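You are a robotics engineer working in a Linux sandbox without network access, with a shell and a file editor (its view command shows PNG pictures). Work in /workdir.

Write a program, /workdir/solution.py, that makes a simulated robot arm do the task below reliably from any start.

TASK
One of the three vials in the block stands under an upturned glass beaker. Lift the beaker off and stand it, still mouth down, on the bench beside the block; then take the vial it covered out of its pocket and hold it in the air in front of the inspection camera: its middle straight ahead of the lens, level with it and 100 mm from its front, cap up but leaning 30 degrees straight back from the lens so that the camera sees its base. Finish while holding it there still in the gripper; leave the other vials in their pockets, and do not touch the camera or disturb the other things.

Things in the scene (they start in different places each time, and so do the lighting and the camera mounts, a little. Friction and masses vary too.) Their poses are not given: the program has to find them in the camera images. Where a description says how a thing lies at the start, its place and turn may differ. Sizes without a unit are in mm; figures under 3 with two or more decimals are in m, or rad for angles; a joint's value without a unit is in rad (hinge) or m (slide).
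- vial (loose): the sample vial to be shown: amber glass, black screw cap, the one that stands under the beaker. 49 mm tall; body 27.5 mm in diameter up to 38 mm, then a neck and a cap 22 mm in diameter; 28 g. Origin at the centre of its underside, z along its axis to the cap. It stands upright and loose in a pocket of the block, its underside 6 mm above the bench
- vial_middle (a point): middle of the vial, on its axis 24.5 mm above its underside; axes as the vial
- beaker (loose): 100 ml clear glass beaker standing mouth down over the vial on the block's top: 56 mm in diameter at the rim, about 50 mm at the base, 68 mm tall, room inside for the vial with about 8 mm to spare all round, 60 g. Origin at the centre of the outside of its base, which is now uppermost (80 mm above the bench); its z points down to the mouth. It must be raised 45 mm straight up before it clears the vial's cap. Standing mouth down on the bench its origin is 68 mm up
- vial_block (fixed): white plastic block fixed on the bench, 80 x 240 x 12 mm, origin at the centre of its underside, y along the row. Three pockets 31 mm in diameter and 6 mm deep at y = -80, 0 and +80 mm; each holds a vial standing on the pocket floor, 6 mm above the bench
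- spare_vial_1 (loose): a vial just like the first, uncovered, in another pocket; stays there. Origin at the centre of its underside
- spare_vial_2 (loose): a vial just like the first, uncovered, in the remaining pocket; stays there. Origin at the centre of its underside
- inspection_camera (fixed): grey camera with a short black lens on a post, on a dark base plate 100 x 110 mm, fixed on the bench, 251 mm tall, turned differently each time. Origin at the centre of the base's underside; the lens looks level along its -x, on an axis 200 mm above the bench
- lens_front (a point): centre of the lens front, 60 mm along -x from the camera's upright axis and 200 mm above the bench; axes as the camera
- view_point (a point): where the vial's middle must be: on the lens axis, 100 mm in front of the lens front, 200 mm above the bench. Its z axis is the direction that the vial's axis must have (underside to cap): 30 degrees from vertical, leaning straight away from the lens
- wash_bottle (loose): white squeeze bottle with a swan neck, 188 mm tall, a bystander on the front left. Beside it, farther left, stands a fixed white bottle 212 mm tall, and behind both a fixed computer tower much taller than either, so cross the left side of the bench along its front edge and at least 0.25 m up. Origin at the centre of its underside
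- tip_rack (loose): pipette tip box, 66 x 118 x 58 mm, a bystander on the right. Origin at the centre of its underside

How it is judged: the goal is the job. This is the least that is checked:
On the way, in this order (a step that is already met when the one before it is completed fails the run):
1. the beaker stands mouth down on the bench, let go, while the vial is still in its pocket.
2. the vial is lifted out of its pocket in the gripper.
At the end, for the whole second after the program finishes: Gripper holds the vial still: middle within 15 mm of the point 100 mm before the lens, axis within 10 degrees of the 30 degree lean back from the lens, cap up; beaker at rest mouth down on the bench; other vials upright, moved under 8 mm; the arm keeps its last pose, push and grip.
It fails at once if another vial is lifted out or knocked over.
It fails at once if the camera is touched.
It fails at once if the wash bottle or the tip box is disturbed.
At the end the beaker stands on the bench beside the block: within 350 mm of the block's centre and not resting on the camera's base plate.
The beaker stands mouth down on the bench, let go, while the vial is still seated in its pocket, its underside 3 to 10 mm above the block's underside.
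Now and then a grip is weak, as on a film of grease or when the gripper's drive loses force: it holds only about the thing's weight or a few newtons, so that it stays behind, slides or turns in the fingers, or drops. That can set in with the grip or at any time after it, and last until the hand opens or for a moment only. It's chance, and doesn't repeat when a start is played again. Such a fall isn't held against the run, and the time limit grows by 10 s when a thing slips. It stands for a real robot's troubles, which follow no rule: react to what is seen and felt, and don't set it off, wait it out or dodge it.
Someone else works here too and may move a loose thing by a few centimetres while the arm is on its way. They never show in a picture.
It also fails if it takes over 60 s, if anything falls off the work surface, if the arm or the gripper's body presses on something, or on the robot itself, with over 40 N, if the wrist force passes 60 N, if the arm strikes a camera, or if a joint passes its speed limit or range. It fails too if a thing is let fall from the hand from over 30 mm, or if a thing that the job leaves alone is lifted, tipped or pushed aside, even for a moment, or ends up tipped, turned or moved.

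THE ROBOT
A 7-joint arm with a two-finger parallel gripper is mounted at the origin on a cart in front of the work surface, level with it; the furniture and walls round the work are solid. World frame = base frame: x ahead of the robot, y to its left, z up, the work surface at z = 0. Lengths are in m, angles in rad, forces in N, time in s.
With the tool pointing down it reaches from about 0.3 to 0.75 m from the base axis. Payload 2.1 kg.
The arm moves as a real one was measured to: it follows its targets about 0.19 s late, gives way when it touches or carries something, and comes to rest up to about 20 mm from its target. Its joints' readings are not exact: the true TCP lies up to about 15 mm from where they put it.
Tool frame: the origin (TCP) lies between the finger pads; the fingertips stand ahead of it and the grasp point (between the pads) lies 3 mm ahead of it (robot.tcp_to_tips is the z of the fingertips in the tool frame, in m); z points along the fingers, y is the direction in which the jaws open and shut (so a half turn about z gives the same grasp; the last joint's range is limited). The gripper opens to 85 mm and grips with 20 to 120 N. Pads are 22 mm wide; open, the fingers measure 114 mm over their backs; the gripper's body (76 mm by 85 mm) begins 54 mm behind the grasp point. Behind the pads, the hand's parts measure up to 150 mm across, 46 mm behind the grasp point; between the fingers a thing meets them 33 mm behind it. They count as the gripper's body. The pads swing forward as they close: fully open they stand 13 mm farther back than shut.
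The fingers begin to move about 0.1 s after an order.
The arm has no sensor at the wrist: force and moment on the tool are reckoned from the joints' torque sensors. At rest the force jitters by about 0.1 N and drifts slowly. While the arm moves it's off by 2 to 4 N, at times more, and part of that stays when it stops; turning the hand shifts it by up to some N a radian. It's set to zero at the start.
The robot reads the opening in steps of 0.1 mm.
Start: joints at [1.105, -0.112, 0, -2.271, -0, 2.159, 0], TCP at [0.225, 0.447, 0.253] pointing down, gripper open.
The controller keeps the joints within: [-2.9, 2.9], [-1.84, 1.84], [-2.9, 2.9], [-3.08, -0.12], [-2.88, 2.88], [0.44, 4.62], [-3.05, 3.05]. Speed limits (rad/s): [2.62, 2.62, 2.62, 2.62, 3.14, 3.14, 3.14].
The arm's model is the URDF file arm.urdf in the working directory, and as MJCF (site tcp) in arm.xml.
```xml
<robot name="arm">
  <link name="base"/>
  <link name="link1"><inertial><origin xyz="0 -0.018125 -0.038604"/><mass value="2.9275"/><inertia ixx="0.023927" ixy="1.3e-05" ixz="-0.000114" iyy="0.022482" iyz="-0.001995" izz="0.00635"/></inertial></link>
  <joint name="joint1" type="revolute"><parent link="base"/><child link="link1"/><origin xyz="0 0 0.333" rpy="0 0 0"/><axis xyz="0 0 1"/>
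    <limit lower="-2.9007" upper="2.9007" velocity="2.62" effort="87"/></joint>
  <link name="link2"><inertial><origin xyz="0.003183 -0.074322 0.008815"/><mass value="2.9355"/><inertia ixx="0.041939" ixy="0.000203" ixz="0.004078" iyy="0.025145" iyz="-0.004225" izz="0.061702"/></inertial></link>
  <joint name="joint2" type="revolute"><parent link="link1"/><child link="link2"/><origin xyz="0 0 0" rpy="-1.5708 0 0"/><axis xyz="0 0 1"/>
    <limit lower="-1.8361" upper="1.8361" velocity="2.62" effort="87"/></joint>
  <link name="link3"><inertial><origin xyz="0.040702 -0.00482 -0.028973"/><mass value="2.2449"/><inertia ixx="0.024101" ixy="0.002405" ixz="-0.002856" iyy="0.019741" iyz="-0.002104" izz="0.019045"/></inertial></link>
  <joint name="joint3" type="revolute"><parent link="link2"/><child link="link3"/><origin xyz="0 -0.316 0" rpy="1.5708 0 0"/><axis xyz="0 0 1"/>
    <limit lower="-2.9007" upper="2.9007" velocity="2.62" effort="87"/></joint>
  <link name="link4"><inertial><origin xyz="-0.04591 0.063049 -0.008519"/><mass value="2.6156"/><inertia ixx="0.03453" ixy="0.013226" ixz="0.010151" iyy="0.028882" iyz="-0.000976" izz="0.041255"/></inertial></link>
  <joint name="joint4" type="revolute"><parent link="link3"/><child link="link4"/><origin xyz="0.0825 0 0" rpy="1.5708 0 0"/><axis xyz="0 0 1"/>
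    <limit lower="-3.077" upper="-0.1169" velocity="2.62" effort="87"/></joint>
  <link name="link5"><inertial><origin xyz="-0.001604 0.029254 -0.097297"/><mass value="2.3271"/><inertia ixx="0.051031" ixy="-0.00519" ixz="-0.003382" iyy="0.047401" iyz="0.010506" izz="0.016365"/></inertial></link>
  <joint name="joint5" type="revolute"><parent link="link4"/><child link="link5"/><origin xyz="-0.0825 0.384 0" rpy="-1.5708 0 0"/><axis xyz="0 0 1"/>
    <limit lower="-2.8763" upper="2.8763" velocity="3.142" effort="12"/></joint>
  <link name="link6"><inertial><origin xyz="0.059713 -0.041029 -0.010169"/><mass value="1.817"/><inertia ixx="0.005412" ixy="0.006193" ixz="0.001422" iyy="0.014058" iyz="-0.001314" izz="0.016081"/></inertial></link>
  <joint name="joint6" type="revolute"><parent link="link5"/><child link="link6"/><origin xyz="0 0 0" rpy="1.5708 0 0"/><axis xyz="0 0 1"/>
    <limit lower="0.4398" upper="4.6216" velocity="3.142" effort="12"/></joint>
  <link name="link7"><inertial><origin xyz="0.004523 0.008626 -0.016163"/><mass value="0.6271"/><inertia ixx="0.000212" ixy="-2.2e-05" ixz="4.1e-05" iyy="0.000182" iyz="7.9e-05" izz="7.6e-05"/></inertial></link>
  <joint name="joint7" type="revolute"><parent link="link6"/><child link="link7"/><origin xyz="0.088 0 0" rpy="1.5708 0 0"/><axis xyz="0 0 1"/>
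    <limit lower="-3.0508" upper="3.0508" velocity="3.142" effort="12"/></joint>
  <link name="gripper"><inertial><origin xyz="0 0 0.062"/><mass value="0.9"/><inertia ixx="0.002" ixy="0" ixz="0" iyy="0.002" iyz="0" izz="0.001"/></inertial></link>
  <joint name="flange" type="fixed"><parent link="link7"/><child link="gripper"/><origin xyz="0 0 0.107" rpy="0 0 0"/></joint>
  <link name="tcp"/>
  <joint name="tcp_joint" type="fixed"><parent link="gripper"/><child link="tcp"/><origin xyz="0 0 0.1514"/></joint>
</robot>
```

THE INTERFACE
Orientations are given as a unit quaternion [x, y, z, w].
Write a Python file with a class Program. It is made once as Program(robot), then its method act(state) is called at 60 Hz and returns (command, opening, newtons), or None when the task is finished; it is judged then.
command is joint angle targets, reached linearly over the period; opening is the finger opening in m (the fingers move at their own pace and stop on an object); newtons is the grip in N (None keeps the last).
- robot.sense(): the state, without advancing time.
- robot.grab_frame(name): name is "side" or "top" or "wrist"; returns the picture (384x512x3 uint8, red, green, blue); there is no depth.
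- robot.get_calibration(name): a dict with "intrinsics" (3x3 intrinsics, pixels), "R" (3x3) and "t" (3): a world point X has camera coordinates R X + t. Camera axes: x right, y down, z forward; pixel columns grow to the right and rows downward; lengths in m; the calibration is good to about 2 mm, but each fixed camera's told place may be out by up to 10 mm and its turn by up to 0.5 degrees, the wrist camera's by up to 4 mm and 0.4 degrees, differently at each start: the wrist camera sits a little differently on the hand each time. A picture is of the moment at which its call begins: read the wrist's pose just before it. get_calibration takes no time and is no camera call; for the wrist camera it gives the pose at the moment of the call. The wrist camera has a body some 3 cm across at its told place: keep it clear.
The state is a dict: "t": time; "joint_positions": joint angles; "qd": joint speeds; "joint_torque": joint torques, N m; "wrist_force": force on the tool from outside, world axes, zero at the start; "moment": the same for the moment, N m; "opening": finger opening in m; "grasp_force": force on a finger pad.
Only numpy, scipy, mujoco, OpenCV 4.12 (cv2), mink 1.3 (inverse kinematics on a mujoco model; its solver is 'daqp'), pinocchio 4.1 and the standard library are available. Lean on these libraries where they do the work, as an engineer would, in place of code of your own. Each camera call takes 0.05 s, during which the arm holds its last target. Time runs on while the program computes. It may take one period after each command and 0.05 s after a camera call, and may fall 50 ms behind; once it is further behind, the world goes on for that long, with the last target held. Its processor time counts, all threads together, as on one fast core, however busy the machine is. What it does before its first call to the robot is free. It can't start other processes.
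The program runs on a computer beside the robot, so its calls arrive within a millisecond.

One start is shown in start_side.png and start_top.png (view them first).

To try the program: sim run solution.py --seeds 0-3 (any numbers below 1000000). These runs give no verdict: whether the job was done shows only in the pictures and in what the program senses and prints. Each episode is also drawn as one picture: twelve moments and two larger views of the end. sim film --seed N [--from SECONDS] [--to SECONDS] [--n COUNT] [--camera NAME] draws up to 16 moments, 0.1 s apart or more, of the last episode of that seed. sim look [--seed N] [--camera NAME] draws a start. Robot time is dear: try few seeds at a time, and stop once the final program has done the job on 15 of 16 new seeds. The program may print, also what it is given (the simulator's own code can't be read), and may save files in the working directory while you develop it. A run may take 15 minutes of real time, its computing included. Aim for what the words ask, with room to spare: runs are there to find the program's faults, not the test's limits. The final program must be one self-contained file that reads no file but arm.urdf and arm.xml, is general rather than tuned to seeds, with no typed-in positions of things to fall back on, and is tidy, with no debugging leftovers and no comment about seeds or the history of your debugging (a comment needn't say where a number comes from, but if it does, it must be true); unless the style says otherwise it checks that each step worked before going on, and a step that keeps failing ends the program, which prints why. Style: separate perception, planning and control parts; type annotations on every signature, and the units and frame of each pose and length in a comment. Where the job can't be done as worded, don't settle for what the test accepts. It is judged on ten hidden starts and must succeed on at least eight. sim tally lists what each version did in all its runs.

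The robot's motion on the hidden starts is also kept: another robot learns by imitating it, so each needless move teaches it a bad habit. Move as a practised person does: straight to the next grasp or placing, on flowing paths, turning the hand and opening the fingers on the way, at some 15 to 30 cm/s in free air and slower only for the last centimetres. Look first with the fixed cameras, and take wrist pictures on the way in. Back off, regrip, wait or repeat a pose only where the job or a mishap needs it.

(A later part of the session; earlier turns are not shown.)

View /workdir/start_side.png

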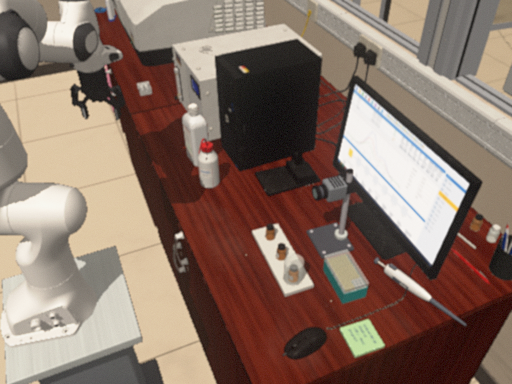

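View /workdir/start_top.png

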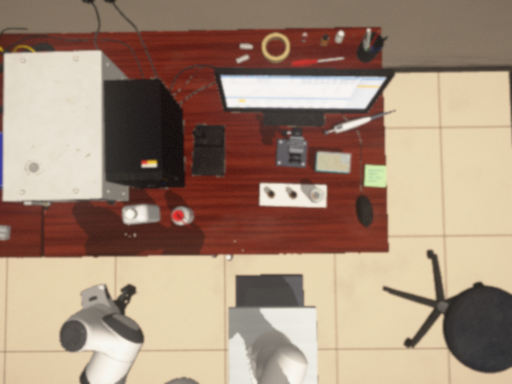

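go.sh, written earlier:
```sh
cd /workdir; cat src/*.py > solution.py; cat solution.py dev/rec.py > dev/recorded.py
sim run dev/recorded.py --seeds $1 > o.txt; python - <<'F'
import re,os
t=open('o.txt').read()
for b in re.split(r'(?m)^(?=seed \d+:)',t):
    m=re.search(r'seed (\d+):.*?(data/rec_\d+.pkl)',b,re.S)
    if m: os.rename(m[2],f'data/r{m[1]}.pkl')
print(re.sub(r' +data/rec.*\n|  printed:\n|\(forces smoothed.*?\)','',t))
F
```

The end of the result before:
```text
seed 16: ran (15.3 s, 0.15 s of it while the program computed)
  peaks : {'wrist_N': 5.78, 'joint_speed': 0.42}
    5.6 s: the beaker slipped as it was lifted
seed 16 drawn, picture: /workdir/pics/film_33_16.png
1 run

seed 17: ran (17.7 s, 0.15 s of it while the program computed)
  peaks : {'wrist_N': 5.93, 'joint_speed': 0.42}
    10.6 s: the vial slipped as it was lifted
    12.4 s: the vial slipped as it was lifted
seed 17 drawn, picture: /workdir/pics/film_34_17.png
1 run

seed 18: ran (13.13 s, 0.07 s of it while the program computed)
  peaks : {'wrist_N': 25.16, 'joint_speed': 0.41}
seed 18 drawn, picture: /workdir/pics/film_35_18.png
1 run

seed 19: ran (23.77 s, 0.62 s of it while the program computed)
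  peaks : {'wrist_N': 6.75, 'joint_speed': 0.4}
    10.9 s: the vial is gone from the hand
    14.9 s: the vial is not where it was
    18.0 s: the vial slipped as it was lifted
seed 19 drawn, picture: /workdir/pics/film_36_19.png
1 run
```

```bash
cd /workdir; python dev/zoom.py 17 9 13.5; cp pics/w.png pics/w2.png; python dev/show.py 19 10.8 19; cp pics/w.png pics/w3.png; python dev/ends.py 16 17 18 19
```

View /workdir/pics/w2.png

View /workdir/pics/w3.png

View /workdir/pics/w.png

View /workdir/pics/p.png

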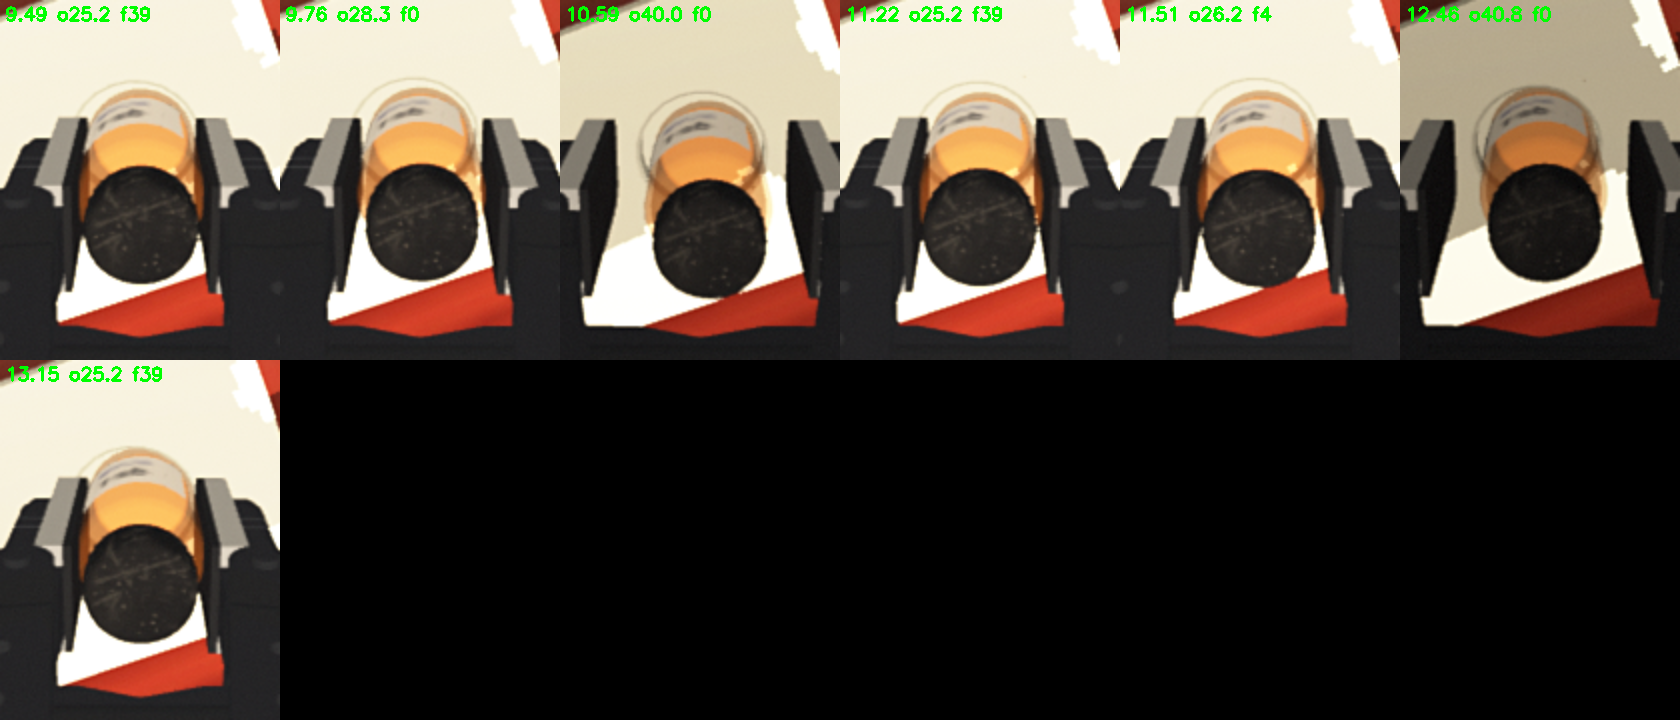

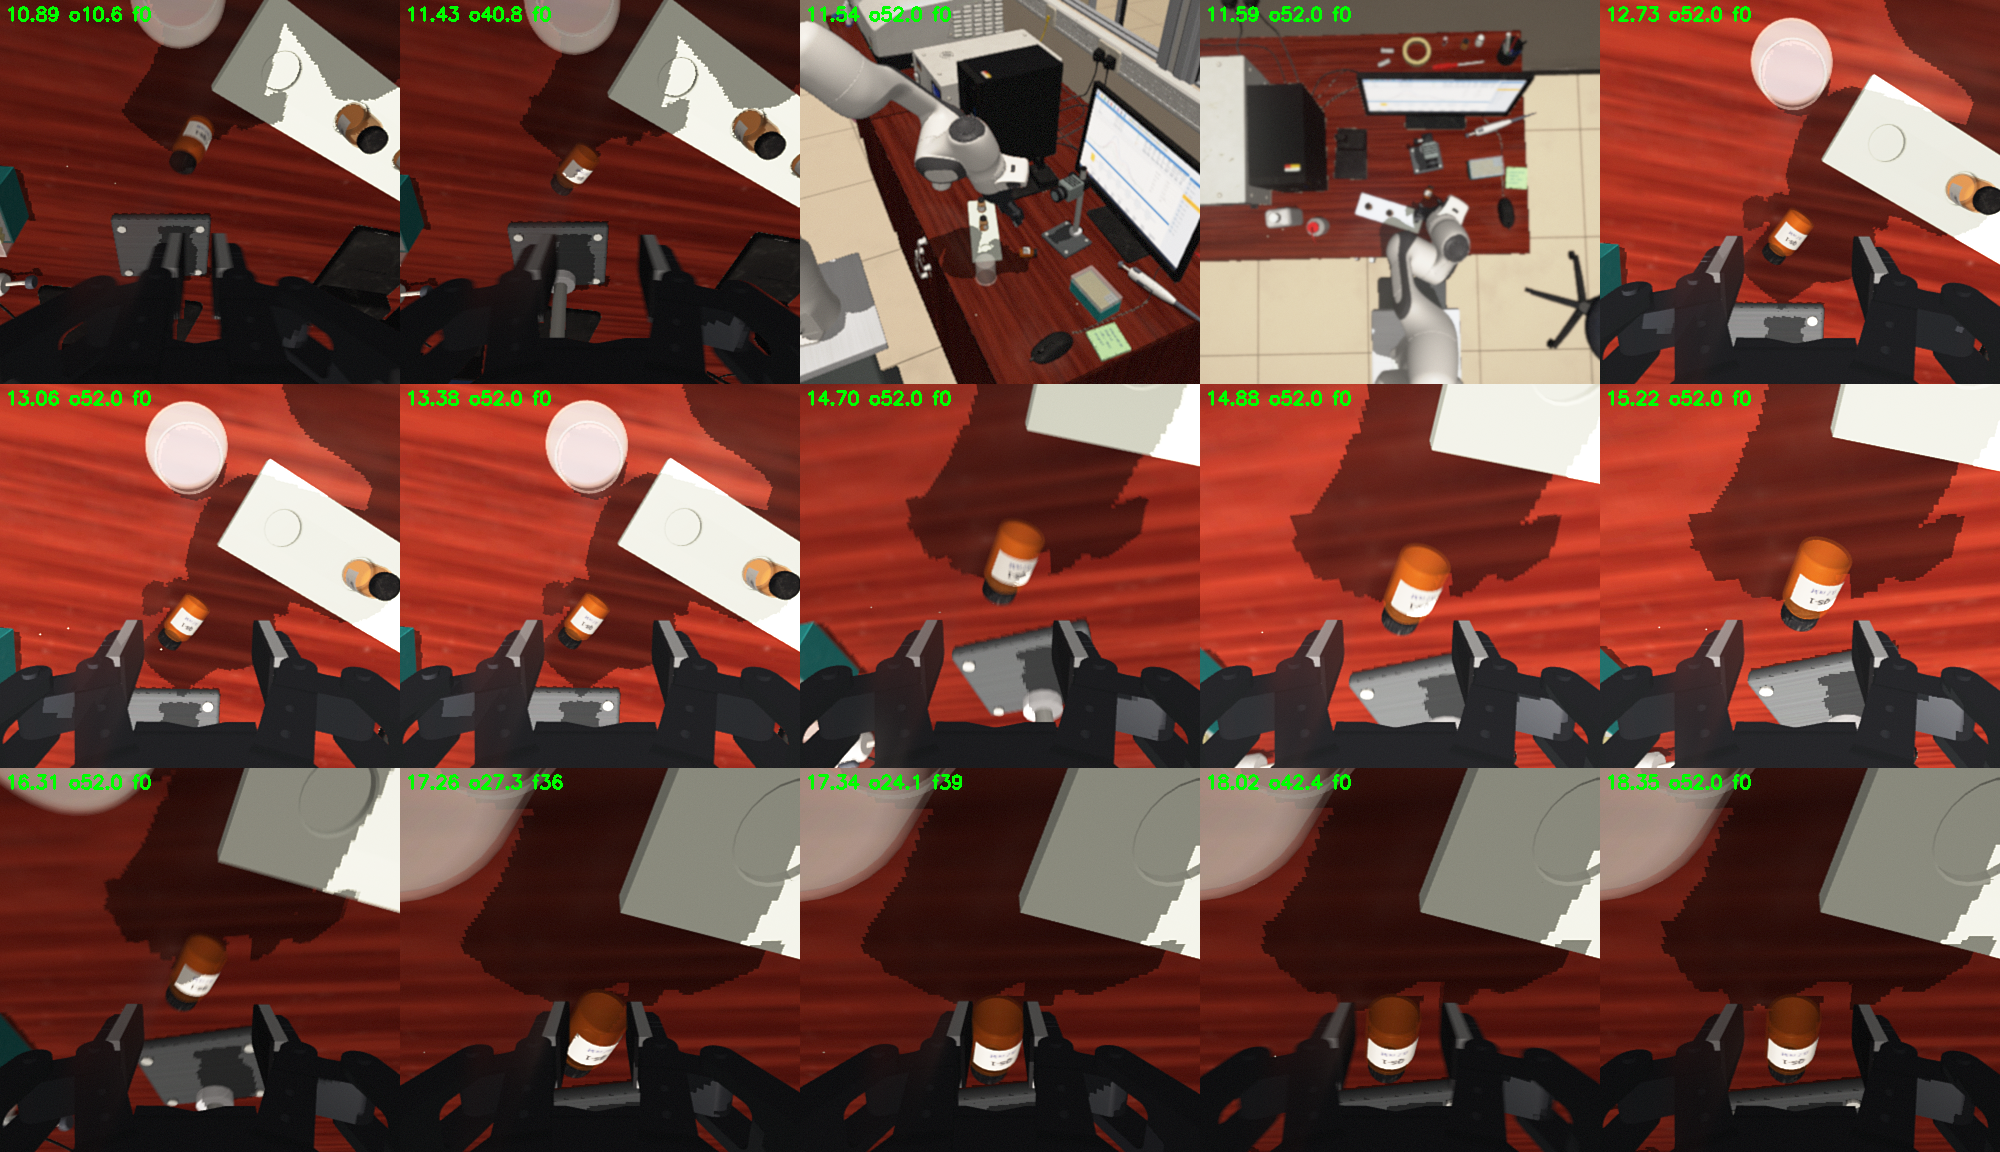

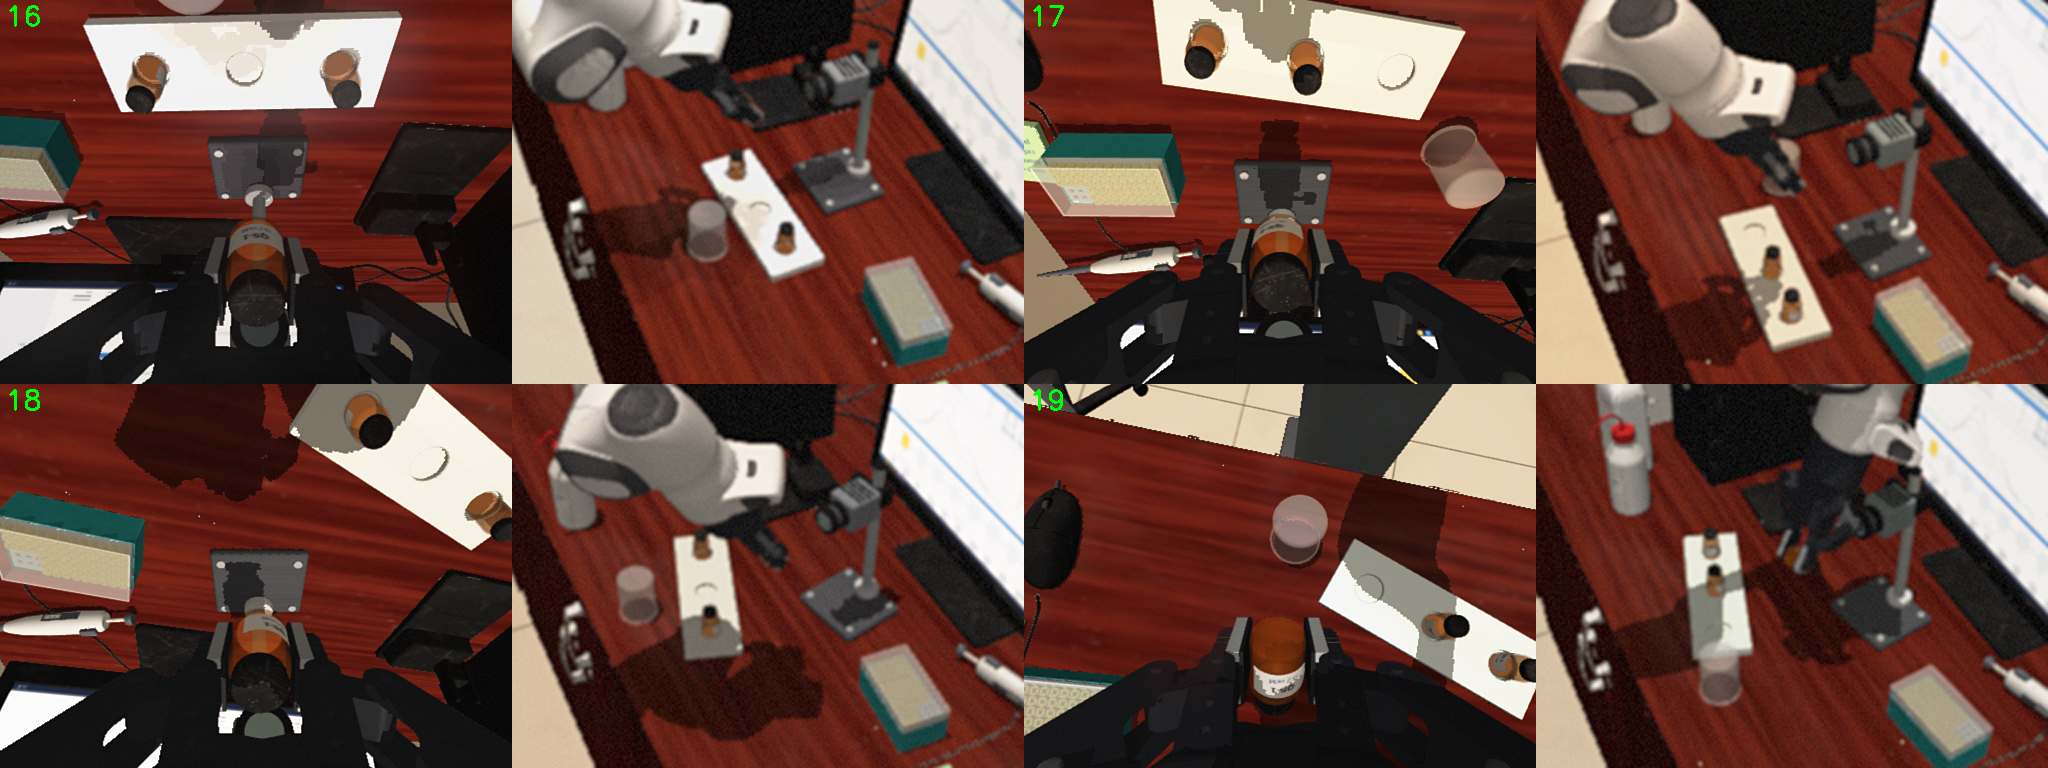

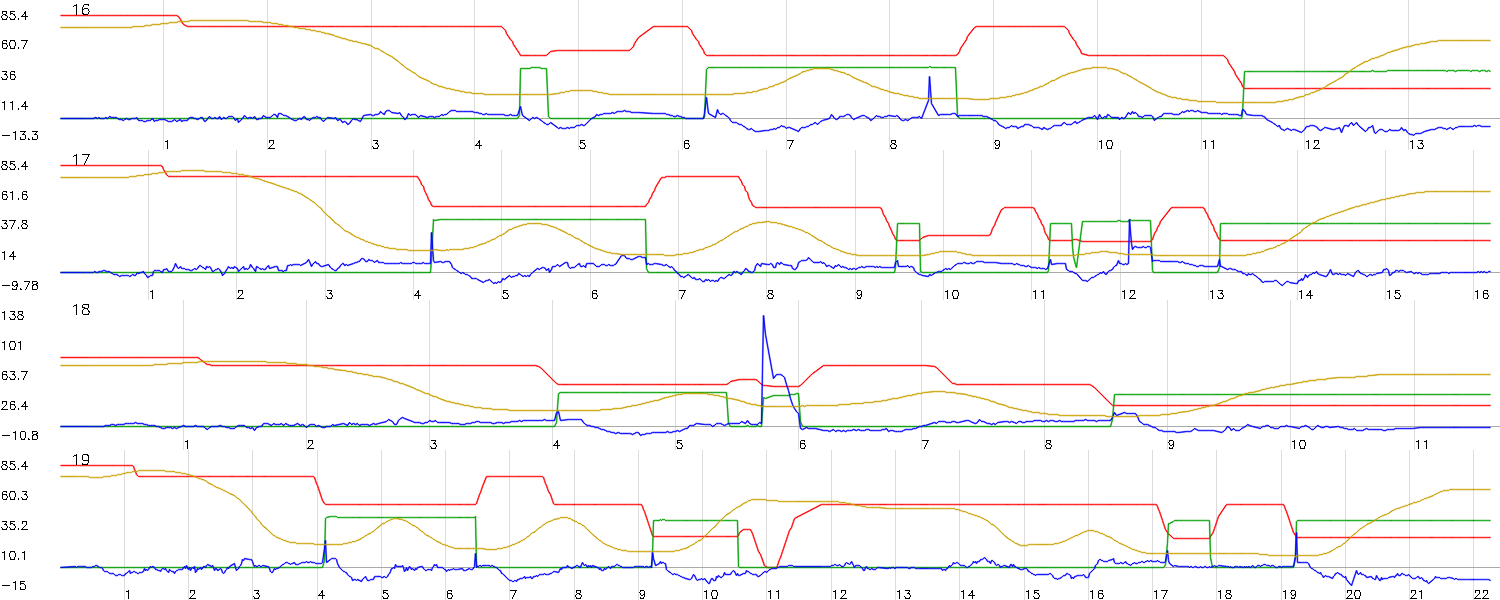

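```bash
cd /workdir; cp data/r19.pkl data/r1019.pkl; cat > dev/t7.py <<'E'
from t2 import *
o=[]
for arg in sys.argv[1:]:
  s,t0,th=arg.split(':');th=VIAL if th=='v' else BEAKER
  log,fr=load(s);top=make_view(*fr[1][2:]);b=find_block(top);k=find_covered_pocket(top,b);first=True
  V=[]
  for st,T,v in views(fr):
    if st['t']<5: b=fit_box([v],b,BLOCK_SIZE,50,(30,10,4,2) if first else(8,4,2),.02) or b;first=False
    if st['t']>float(t0) and st['grasp_force']<5: V.append((st,v))
  for n,st,c,im in fr[3:-3]:
    if n!='wrist':
        v=make_view(c,im);x=fit_box([v],Pose(b.p*[1,1,0],b.R),BLOCK_SIZE,60,(12,5,2),1e-5);V.append((st,v.moved(b@x.inverse()) if x else v))
  seat=b.apply(POCKET_FLOORS+UP*.0245)
  for st,v in V:
    hide_vials(v,np.delete(seat,k,0));at,sc=search([v],th,Placement(seat[k],UP),b);print(s,'%.2f'%st['t'],(at.middle-b.p*UP)*1e3,at.axis*100,round(sc,2))
    u=v.project(at.middle);im=cv2.getRectSubPix(draw(v,th,at),(130,130),(round(u[0])+.5,round(u[1])+.5));o.append(cv2.putText(cv2.resize(im,None,fx=2,fy=2,interpolation=0),'%.1f %.2f'%(st['t'],sc),(5,20),0,.6,(0,255,0),2))
sheet(o,'pics/w.png',7)
E
python dev/t7.py 1019:11:v
```

View /workdir/pics/w.png

```text
1019 11.43 [475.6  -6.5  39.9] [-14.4 -37.9  91.4] 0.51
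1019 12.73 [580.7 -68.1  27.9] [-41.4   2.2  91. ] 0.62
1019 13.06 [567.9 -61.2  27.3] [-26.   -9.6  96.1] 0.58
1019 13.38 [580.8 -68.4  28. ] [-42.    5.8  90.6] 0.63
1019 14.70 [564.1 -55.4  27.8] [-37.5  -4.6  92.6] 0.52
1019 14.88 [562.3 -55.8  28.1] [-46.   -8.3  88.4] 0.5
1019 15.22 [564.4 -55.2  27.9] [-37.8  -5.8  92.4] 0.52
1019 16.31 [560.7 -56.3  28. ] [-45.3  -6.2  88.9] 0.43
1019 18.02 [572.5 -56.4  15.8] [-98.8  12.2   9.3] 0.56
1019 18.35 [574.  -56.8  20. ] [-95.4   8.6  28.8] 0.62
1019 11.54 [565.1 -63.5  28. ] [ -5.1 -51.9  85.3] 0.6
1019 11.59 [576.7 -60.8  24.5] [  0.   0. 100.] 0.85
```

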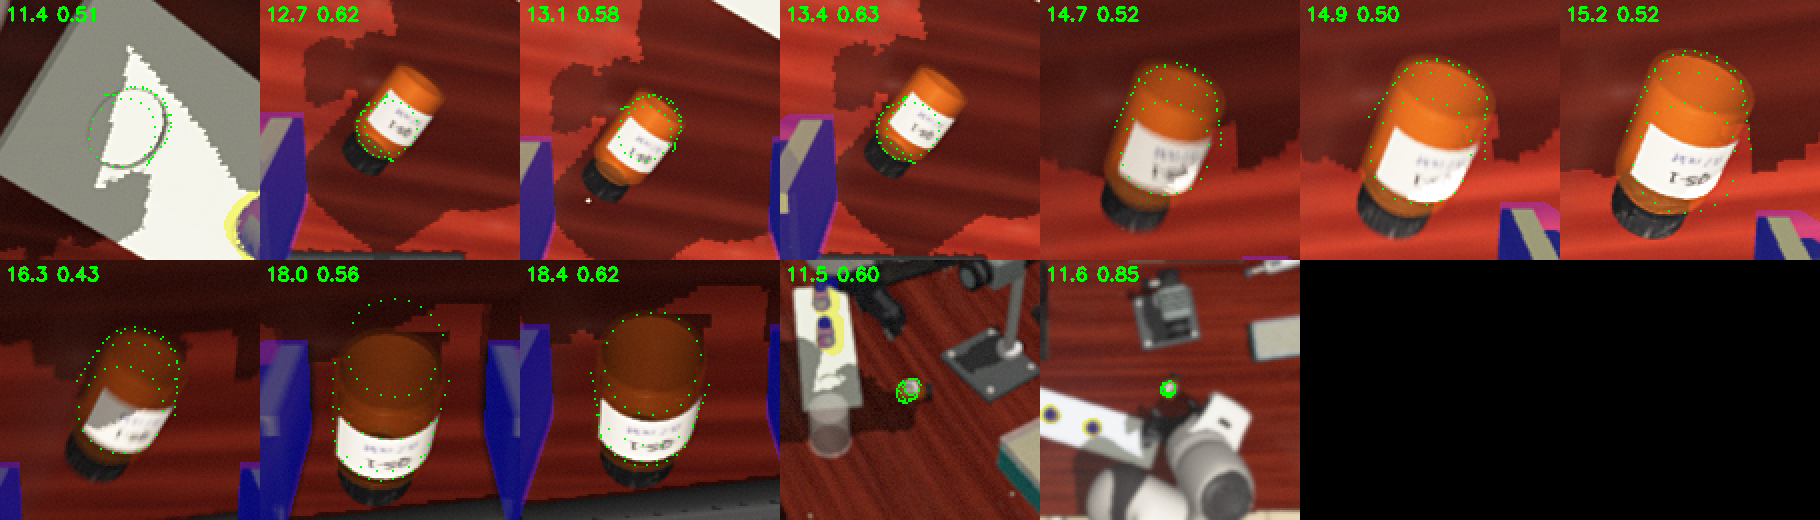

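```bash
cd /workdir; PYTHONPATH=dev python - <<'E'
from ed import sub
s=open('src/c_things.py').read()
a=s.index("    sight = middles - view.camera.p");b=s.index("def best_fit")
s=s[:a]+'''    sight = middles - view.camera.p
    x = unit(np.cross(sight, axes))
    frames = np.stack([x, np.cross(axes, x), axes], axis=1)
    from_below = np.sum(axes * sight, axis=1) > 0
    at_an_end = np.abs(thing.outline[:, 2]) > 0.45 * thing.height
    mirrored = np.where(at_an_end[:, None], thing.outline * [1, -1, 1, 1, -1, 1], thing.outline)
    outlines = np.array([thing.outline, mirrored])[from_below.astype(int)]
    points = middles[:, None] + outlines[..., :3] @ frames
    pixels = view.project(points)
    u, v = np.moveaxis(view.project(points + 1e-3 * outlines[..., 3:] @ frames) - pixels, -1, 0)
    edges = sample(view.edges[sharp], pixels)
    score = np.mean((edges[..., 0] * (v * v - u * u) - edges[..., 1] * 2 * u * v) / (u * u + v * v + 1e-9), axis=1)
    for patch in thing.patches:
        pixels = view.project(middles[:, None] + patch.points @ frames)
        share = np.mean(patch.colour(sample(view.image, pixels)) * sample(view.visible, pixels), axis=1)
        score += 0.15 * share - patch.penalty * np.maximum(1.0 - 4.0 * share, 0.0)
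    return score


'''+s[b:]
a=s.index("    def family(values: Array) -> tuple[Array, Array]:\n        turns = Rotation.from_rotvec(np.c_[values[:, 2:]");b=s.index("def telltale_spots")
s=s[:a]+'''    def family(values: Array) -> tuple[Array, Array]:
        turns = Rotation.from_euler("ZY", values[:, 2:]).as_matrix()
        middles = np.c_[values[:, :2], np.full(len(values), block.p[2])]
        points = block.inverse().apply(middles[:, None] + ends @ np.swapaxes(turns, 1, 2))
        ground = BLOCK_SIZE[2] * (np.abs(points[..., :2]) < BLOCK_SIZE[:2] / 2).all(axis=2)
        return middles + np.outer((ground - points[..., 2]).max(axis=1), UP), turns[:, :, 2]

    def fit(lean: float, play: float) -> tuple[Placement, float]:
        steps = np.linspace(-1, 1, 9) * thing.radius
        headings = np.linspace(-np.pi, np.pi, 1 + round(24 * np.sin(lean)), endpoint=False)
        found, score = best_fit(view, thing, family, grid(near[0] + steps, near[1] + steps, headings, [lean]),
                                np.array([0.003, 0.003, 0.12, play]))
        return found, score - 0.06 * (play > 0)

    attitudes = [(0.0, 0.0), (np.pi / 2, 0.0)]  # rad: leans from upright, and how far each may vary
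    if gap_to_box(near, block, BLOCK_SIZE) < thing.height / 2:
        attitudes += [(0.25, 0.06), (1.3, 0.08), (1.85, 0.08)]
    return max((fit(*attitude) for attitude in attitudes), key=lambda result: result[1])


'''+s[b:]
open('src/c_things.py','w').write(s)
sub('src/c_things.py',('''@dataclass(frozen=True, eq=False)
class Thing''','''@dataclass(frozen=True)
class Patch:
    """A part of a thing that has a known colour."""

    colour: Callable[[Array], Array]
    points: Array  # m, the thing's own frame
    penalty: float  # loss of likeness when the colour is missing


@dataclass(frozen=True, eq=False)
class Thing'''),("tuple[tuple[Callable[[Array], Array], Array], ...]  # colours and points that show them, telltale first","tuple[Patch, ...]  # the most telling first"),
("((amber, flanks(-0.018, 0.002, 0.006, 3)[:, :3]), (black, flanks(0.019, 0.022, 0.005, 2)[:, :3])))","(Patch(amber, flanks(-0.022, 0.008, 0.007, 5)[:, :3], 0.15),\n              Patch(black, flanks(0.020, 0.024, 0.005, 2)[:, :3], 0.2)))"),
("((milky, flanks(0.015, 0.033, 0.008, 2)[:, :3]),))","(Patch(milky, flanks(0.015, 0.033, 0.008, 2)[:, :3], 0.0),))"),
("Find a thing at rest in any attitude near a point, on the bench or on the block (m, world).","Find a thing near a point (m, world): standing, lying, or tilted against the block."),
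("fits.append((unmoved, score + 0.06))","fits.append((unmoved, score + 0.04))"))
sub('src/a_head.py',("def angle(",'''def gap_to_box(point: Array, box: Pose, size: Array) -> float:
    """Level distance (m) from a point (m, world) to a box of a size (m) centred on a pose (world)."""
    return float(np.linalg.norm(np.maximum(np.abs(box.inverse().apply(point)) - size / 2, 0.0)[:2]))


def angle('''))
sub('src/d_plan.py',('''        gaps = [np.linalg.norm(np.maximum(np.abs(pose.inverse().apply(at.middle)) - size / 2, 0.0)[:2])
                for pose, size in ((self.block, BLOCK_SIZE), (self.stand, PLATE_SIZE))]
        return (angle(at.axis, UP) < 0.01 and min(gaps) > thing.radius - 0.003
                and distance(at.middle, self.block.p) < 0.3)''','''        gap = min(gap_to_box(at.middle, self.block, BLOCK_SIZE), gap_to_box(at.middle, self.stand, PLATE_SIZE))
        return angle(at.axis, UP) < 0.01 and gap > thing.radius - 0.003 and distance(at.middle, self.block.p) < 0.3'''))
sub('dev/t2.py',("x=unit(np.cross(at.axis,s))*np.sign(at.axis@s)","x=unit(np.cross(s,at.axis));O=th.outline.copy();O[(abs(O[:,2])>.45*th.height)&(at.axis@s>0),1]*=-1"),("th.outline[:,:3]@","O[:,:3]@"))
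E
cat src/*.py > solution.py; time python dev/t7.py 1019:11:v
```

View /workdir/pics/w.png

```text
Traceback (most recent call last):
  File "/workdir/dev/t7.py", line 15, in <module>
    hide_vials(v,np.delete(seat,k,0));at,sc=search([v],th,Placement(seat[k],UP),b);print(s,'%.2f'%st['t'],(at.middle-b.p*UP)*1e3,at.axis*100,round(sc,2))
                                            ~~~~~~^^^^^^^^^^^^^^^^^^^^^^^^^^^^^^^^
  File "/workdir/solution.py", line 555, in search
    spots = [last.middle, *telltale_spots(view, thing, block.p[2] + 1.3 * thing.radius)[:3]]
                           ~~~~~~~~~~~~~~^^^^^^^^^^^^^^^^^^^^^^^^^^^^^^^^^^^^^^^^^^^^^^
  File "/workdir/solution.py", line 539, in telltale_spots
    strength = cv2.GaussianBlur(thing.patches[0][0](view.bench_map(height)), (0, 0), 0.6 * size)
                                ~~~~~~~~~~~~~~~~^^^
TypeError: 'Patch' object is not subscriptable

real	0m1.082s
user	0m1.500s
sys	0m0.148s
```

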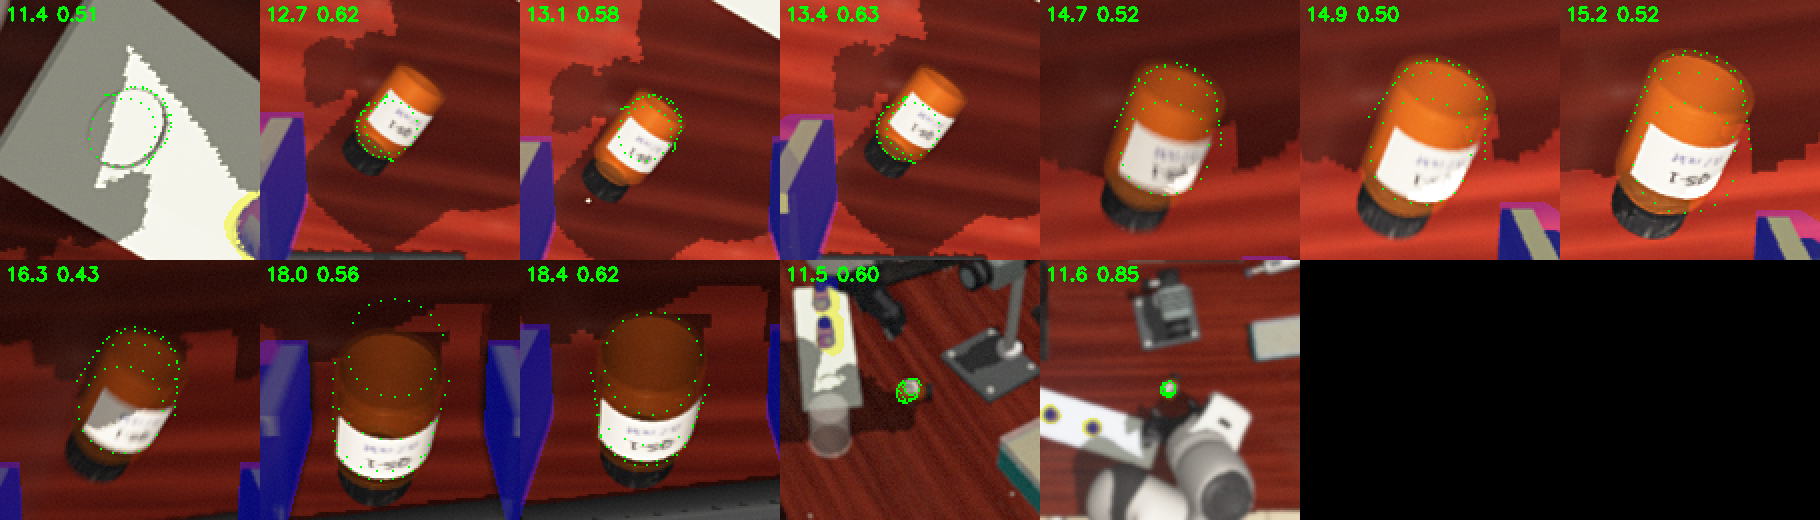

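```bash
cd /workdir; sed -i 's/thing.patches\[0\]\[0\]/thing.patches[0].colour/' src/c_things.py; cat src/*.py > solution.py; time OMP_NUM_THREADS=1 python dev/t7.py 1019:11:v
```

View /workdir/pics/w.png

```text
1019 11.43 [585.6 -64.7  13.3] [ 90.8 -41.9   0. ] 0.57
1019 12.73 [585.1 -67.3  13.3] [ 90.6 -42.2   0. ] 0.79
1019 13.06 [585.4 -67.2  13.3] [ 90.8 -41.8   0. ] 0.79
1019 13.38 [585.2 -67.2  13.3] [ 90.4 -42.7   0. ] 0.79
1019 14.70 [584.4 -62.5  13.3] [ 89.5 -44.6   0. ] 0.55
1019 14.88 [584.9 -62.8  13.3] [ 84.8 -53.1   0. ] 0.52
1019 15.22 [575.4 -55.4  24.5] [  0.   0. 100.] 0.37
1019 16.31 [584.  -62.8  13.3] [ 88.1 -47.4   0. ] 0.5
1019 18.02 [582.2 -57.3  24.5] [  0.   0. 100.] 0.42
1019 18.35 [582.2 -57.6  24.5] [  0.   0. 100.] 0.39
1019 11.54 [579.2 -52.5  13.3] [99.8 -6.9  0. ] 0.46
1019 11.59 [681.6 427.2  13.3] [-99.5  10.2   0. ] 0.55

real	0m5.391s
user	0m5.210s
sys	0m0.164s
```

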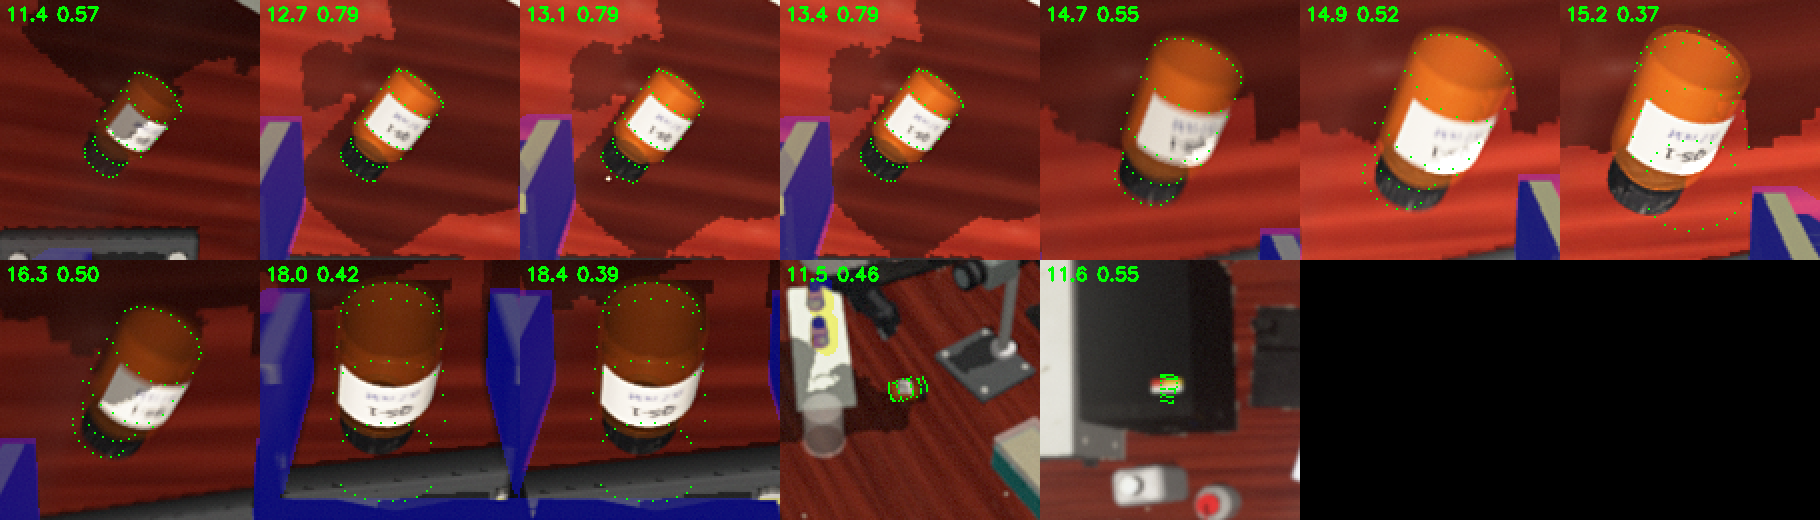

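```bash
cd /workdir; PYTHONPATH=dev python - <<'E'
from ed import sub
s=open('src/c_things.py').read()
a=s.index("def search(");b=s.index("class Cameras")
s=s[:a]+'''def search(views: Sequence[View], thing: Thing, near: Array, block: Pose,
           possible: Callable[[Array], bool]) -> tuple[Placement, float]:
    """The likeliest resting placement (m, world) of a thing, near a point or at any possible one, and its likeness."""
    fits = []
    for view in views:
        spots = list(filter(possible, telltale_spots(view, thing, block.p[2] + 1.3 * thing.radius)))
        fits += [fit_fallen(view, thing, spot, block) for spot in [near, *spots[:3]]]
    found, score = max(fits, key=lambda fit: fit[1])
    lean = angle(found.axis, UP)
    return Placement(found.middle - thing.radius * lean * UP, UP) if lean < 0.1 else found, score


'''+s[b:]
open('src/c_things.py','w').write(s)
sub('src/c_things.py',("(0.25, 0.06), (1.3","(0.25, 0.06), (0.65, 0.08), (1.3"),("0.028, 0.051, 0.014","0.028, 0.0515, 0.014"))
s=open('src/f_task.py').read()
a=s.index("        for _ in range(10):\n            wrist");b=s.index("        raise Failure(f\"the {thing.name} cannot")
s=s[:a]+'''        for _ in range(10):
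            view = yield from self.look()
            hide_vials(view, scene.spare_vials())
            last = scene.placements[thing]
            found, score = fit_shifted(view, thing, last, 0.009)
            other, other_score = search([view], thing, last.middle, scene.block, scene.on_bench)
            if score > max(thing.sure, other_score - 0.06) and distance(found.middle, last.middle) < 0.008:
                scene.placements[thing] = found
                return
            high = arm.tool.p[2] > scene.bench_height + 0.12
            if high and other_score < thing.sure:
                views = [self.cameras.fixed(name, scene.block) for name in ("side", "top")]
                for view in views:
                    hide_vials(view, scene.spare_vials())
                other, _ = search(views, thing, last.middle, scene.block, scene.on_bench)
            if high:
                scene.placements[thing] = other
            if high and other_score > thing.sure and distance(other.middle[:2], arm.tool.p[:2]) < 0.1:
                yield from arm.run(WATCH_PERIOD)
            else:
                self.reach_for(thing, self.planner.lookout(thing, scene.placements[thing].middle, scene.stand.yaw))
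                yield from arm.advance()
'''+s[b:]
open('src/f_task.py','w').write(s)
sub('src/f_task.py',("TRIES = 4","TRIES = 5"),('''        firm = yield from arm.run(0.7, lambda: arm.state["grasp_force"] > 0.6 * GRIP)
''','''        yield from arm.run(0.7, lambda: squeezing() and arm.state["opening"] < thing.width + 0.0012)
'''),("        arm.opening = 0.0\n","\n        def squeezing() -> bool:\n            return arm.state[\"grasp_force\"] > 0.6 * GRIP\n\n        arm.opening = 0.0\n"),("if not firm or abs(","if not squeezing() or abs("),
('''            if not firm:
                arm.goal = self''','''            if not firm:
                arm.wanted_pace = 0.5
                arm.goal = self'''))
sub('src/e_ctl.py',("self.index, self.pace, self.braking = 0.0, 1.0, False","self.index = 0.0  # row of the table that the reference has reached\n        self.pace = self.wanted_pace = 1.0  # share of the planned speed"),("max(self.pace - self.braking * dt / 0.15, 0.0)","max(self.pace - dt / 0.15, self.wanted_pace)"),("self.braking = True","self.wanted_pace = 0.0"))
sub('src/d_plan.py',("    def stands_on_bench",'''    def on_bench(self, point: Array) -> bool:
        """Whether a point is over bare wood, the block or the stand's plate."""
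        return (map_values(self.free, point - self.shift) > 0 or gap_to_box(point, self.block, BLOCK_SIZE) < 0.01
                or gap_to_box(point, self.stand, PLATE_SIZE) < 0.01)

    def stands_on_bench'''))
E
cat src/*.py > solution.py; python dev/t6.py $(seq 1 15) | grep '\*'; python dev/t4.py 1 3 5 9 11 13 | grep vial
bash dev/go.sh 19-21 "('v',1.2,.2,.006)"; bash dev/go.sh 22 "('b',.55,.3,.006)";  bash dev/go.sh 23 "('b',.85,.3,.006)"; bash dev/go.sh 24 "('b',1.0,.3,.006)"; python dev/ends.py 19 20 21 22 23 24
```

View /workdir/pics/w.png

```text
seed 19: stopped at 14.77 s: the arm or the gripper's body pressed on something with over 40 N (gripper body on inspection_camera_c10) (14.77 s, 0.54 s of it while the program computed)
  peaks : {'wrist_N': 32.39, 'joint_speed': 0.44}
    10.9 s: the vial is gone from the hand
seed 20: ran (21.11 s, 0.66 s of it while the program computed)
  peaks : {'wrist_N': 14.61, 'joint_speed': 0.42}
    11.4 s: the vial is gone from the hand
seed 21: ran (31.86 s, 1.02 s of it while the program computed)
  peaks : {'wrist_N': 6.6, 'joint_speed': 0.43}
    11.4 s: the vial is gone from the hand
    22.5 s: the vial is not seen standing where it was put
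seed 19 drawn, picture: /workdir/pics/film_39_19.png
seed 20 drawn, picture: /workdir/pics/film_39_20.png
seed 21 drawn, picture: /workdir/pics/film_39_21.png
3 run

seed 22: ran (19.23 s, 0.58 s of it while the program computed)
  peaks : {'wrist_N': 22.74, 'joint_speed': 0.4}
    6.3 s: the beaker slipped as it was lifted
    14.1 s: the vial slipped as it was lifted
seed 22 drawn, picture: /workdir/pics/film_40_22.png
1 run

seed 23: ran (22.97 s, 1.94 s of it while the program computed)
  peaks : {'wrist_N': 15.27, 'joint_speed': 0.41}
    5.9 s: the beaker is gone from the hand
    9.7 s: the beaker is not where it was
    15.6 s: the beaker slipped as it was lifted
    18.7 s: the beaker is not where it was
    21.5 s: the beaker is not where it was
    Stopped: handling the beaker went wrong 5 times
seed 23 drawn, picture: /workdir/pics/film_41_23.png
1 run

seed 24: ran (23.14 s, 1.26 s of it while the program computed)
  peaks : {'wrist_N': 6.45, 'joint_speed': 0.44}
    5.8 s: the beaker is gone from the hand
    9.8 s: the beaker is not where it was
    14.0 s: the beaker is not where it was
    18.3 s: the beaker is not where it was
    21.7 s: the beaker is not where it was
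    Stopped: handling the beaker went wrong 5 times
seed 24 drawn, picture: /workdir/pics/film_42_24.png
1 run

Traceback (most recent call last):
  File "/workdir/dev/t6.py", line 16, in <module>
    n+=1;R[s,th.name].append(str(image_shift(v0,v,th,a0))+('*' if find_slip(v,th,T,held) else ''))
                                                                  ~~~~~~~~~^^^^^^^^^^^^^
TypeError: find_slip() missing 1 required positional argument: 'lead'
Traceback (most recent call last):
  File "/workdir/dev/t4.py", line 15, in <module>
    r=Rotation.from_rotvec([0,np.radians(da),0]);h=Placement(held.middle-UP*dz/1e3,r.apply(held.axis));t0=time.process_time();x=find_slip(v,th,T,h);tm.append(time.process_time()-t0);R[th.name,dz,da].append(x is not None)
                                                                                                                                ~~~~~~~~~^^^^^^^^^^
TypeError: find_slip() missing 1 required positional argument: 'lead'
```

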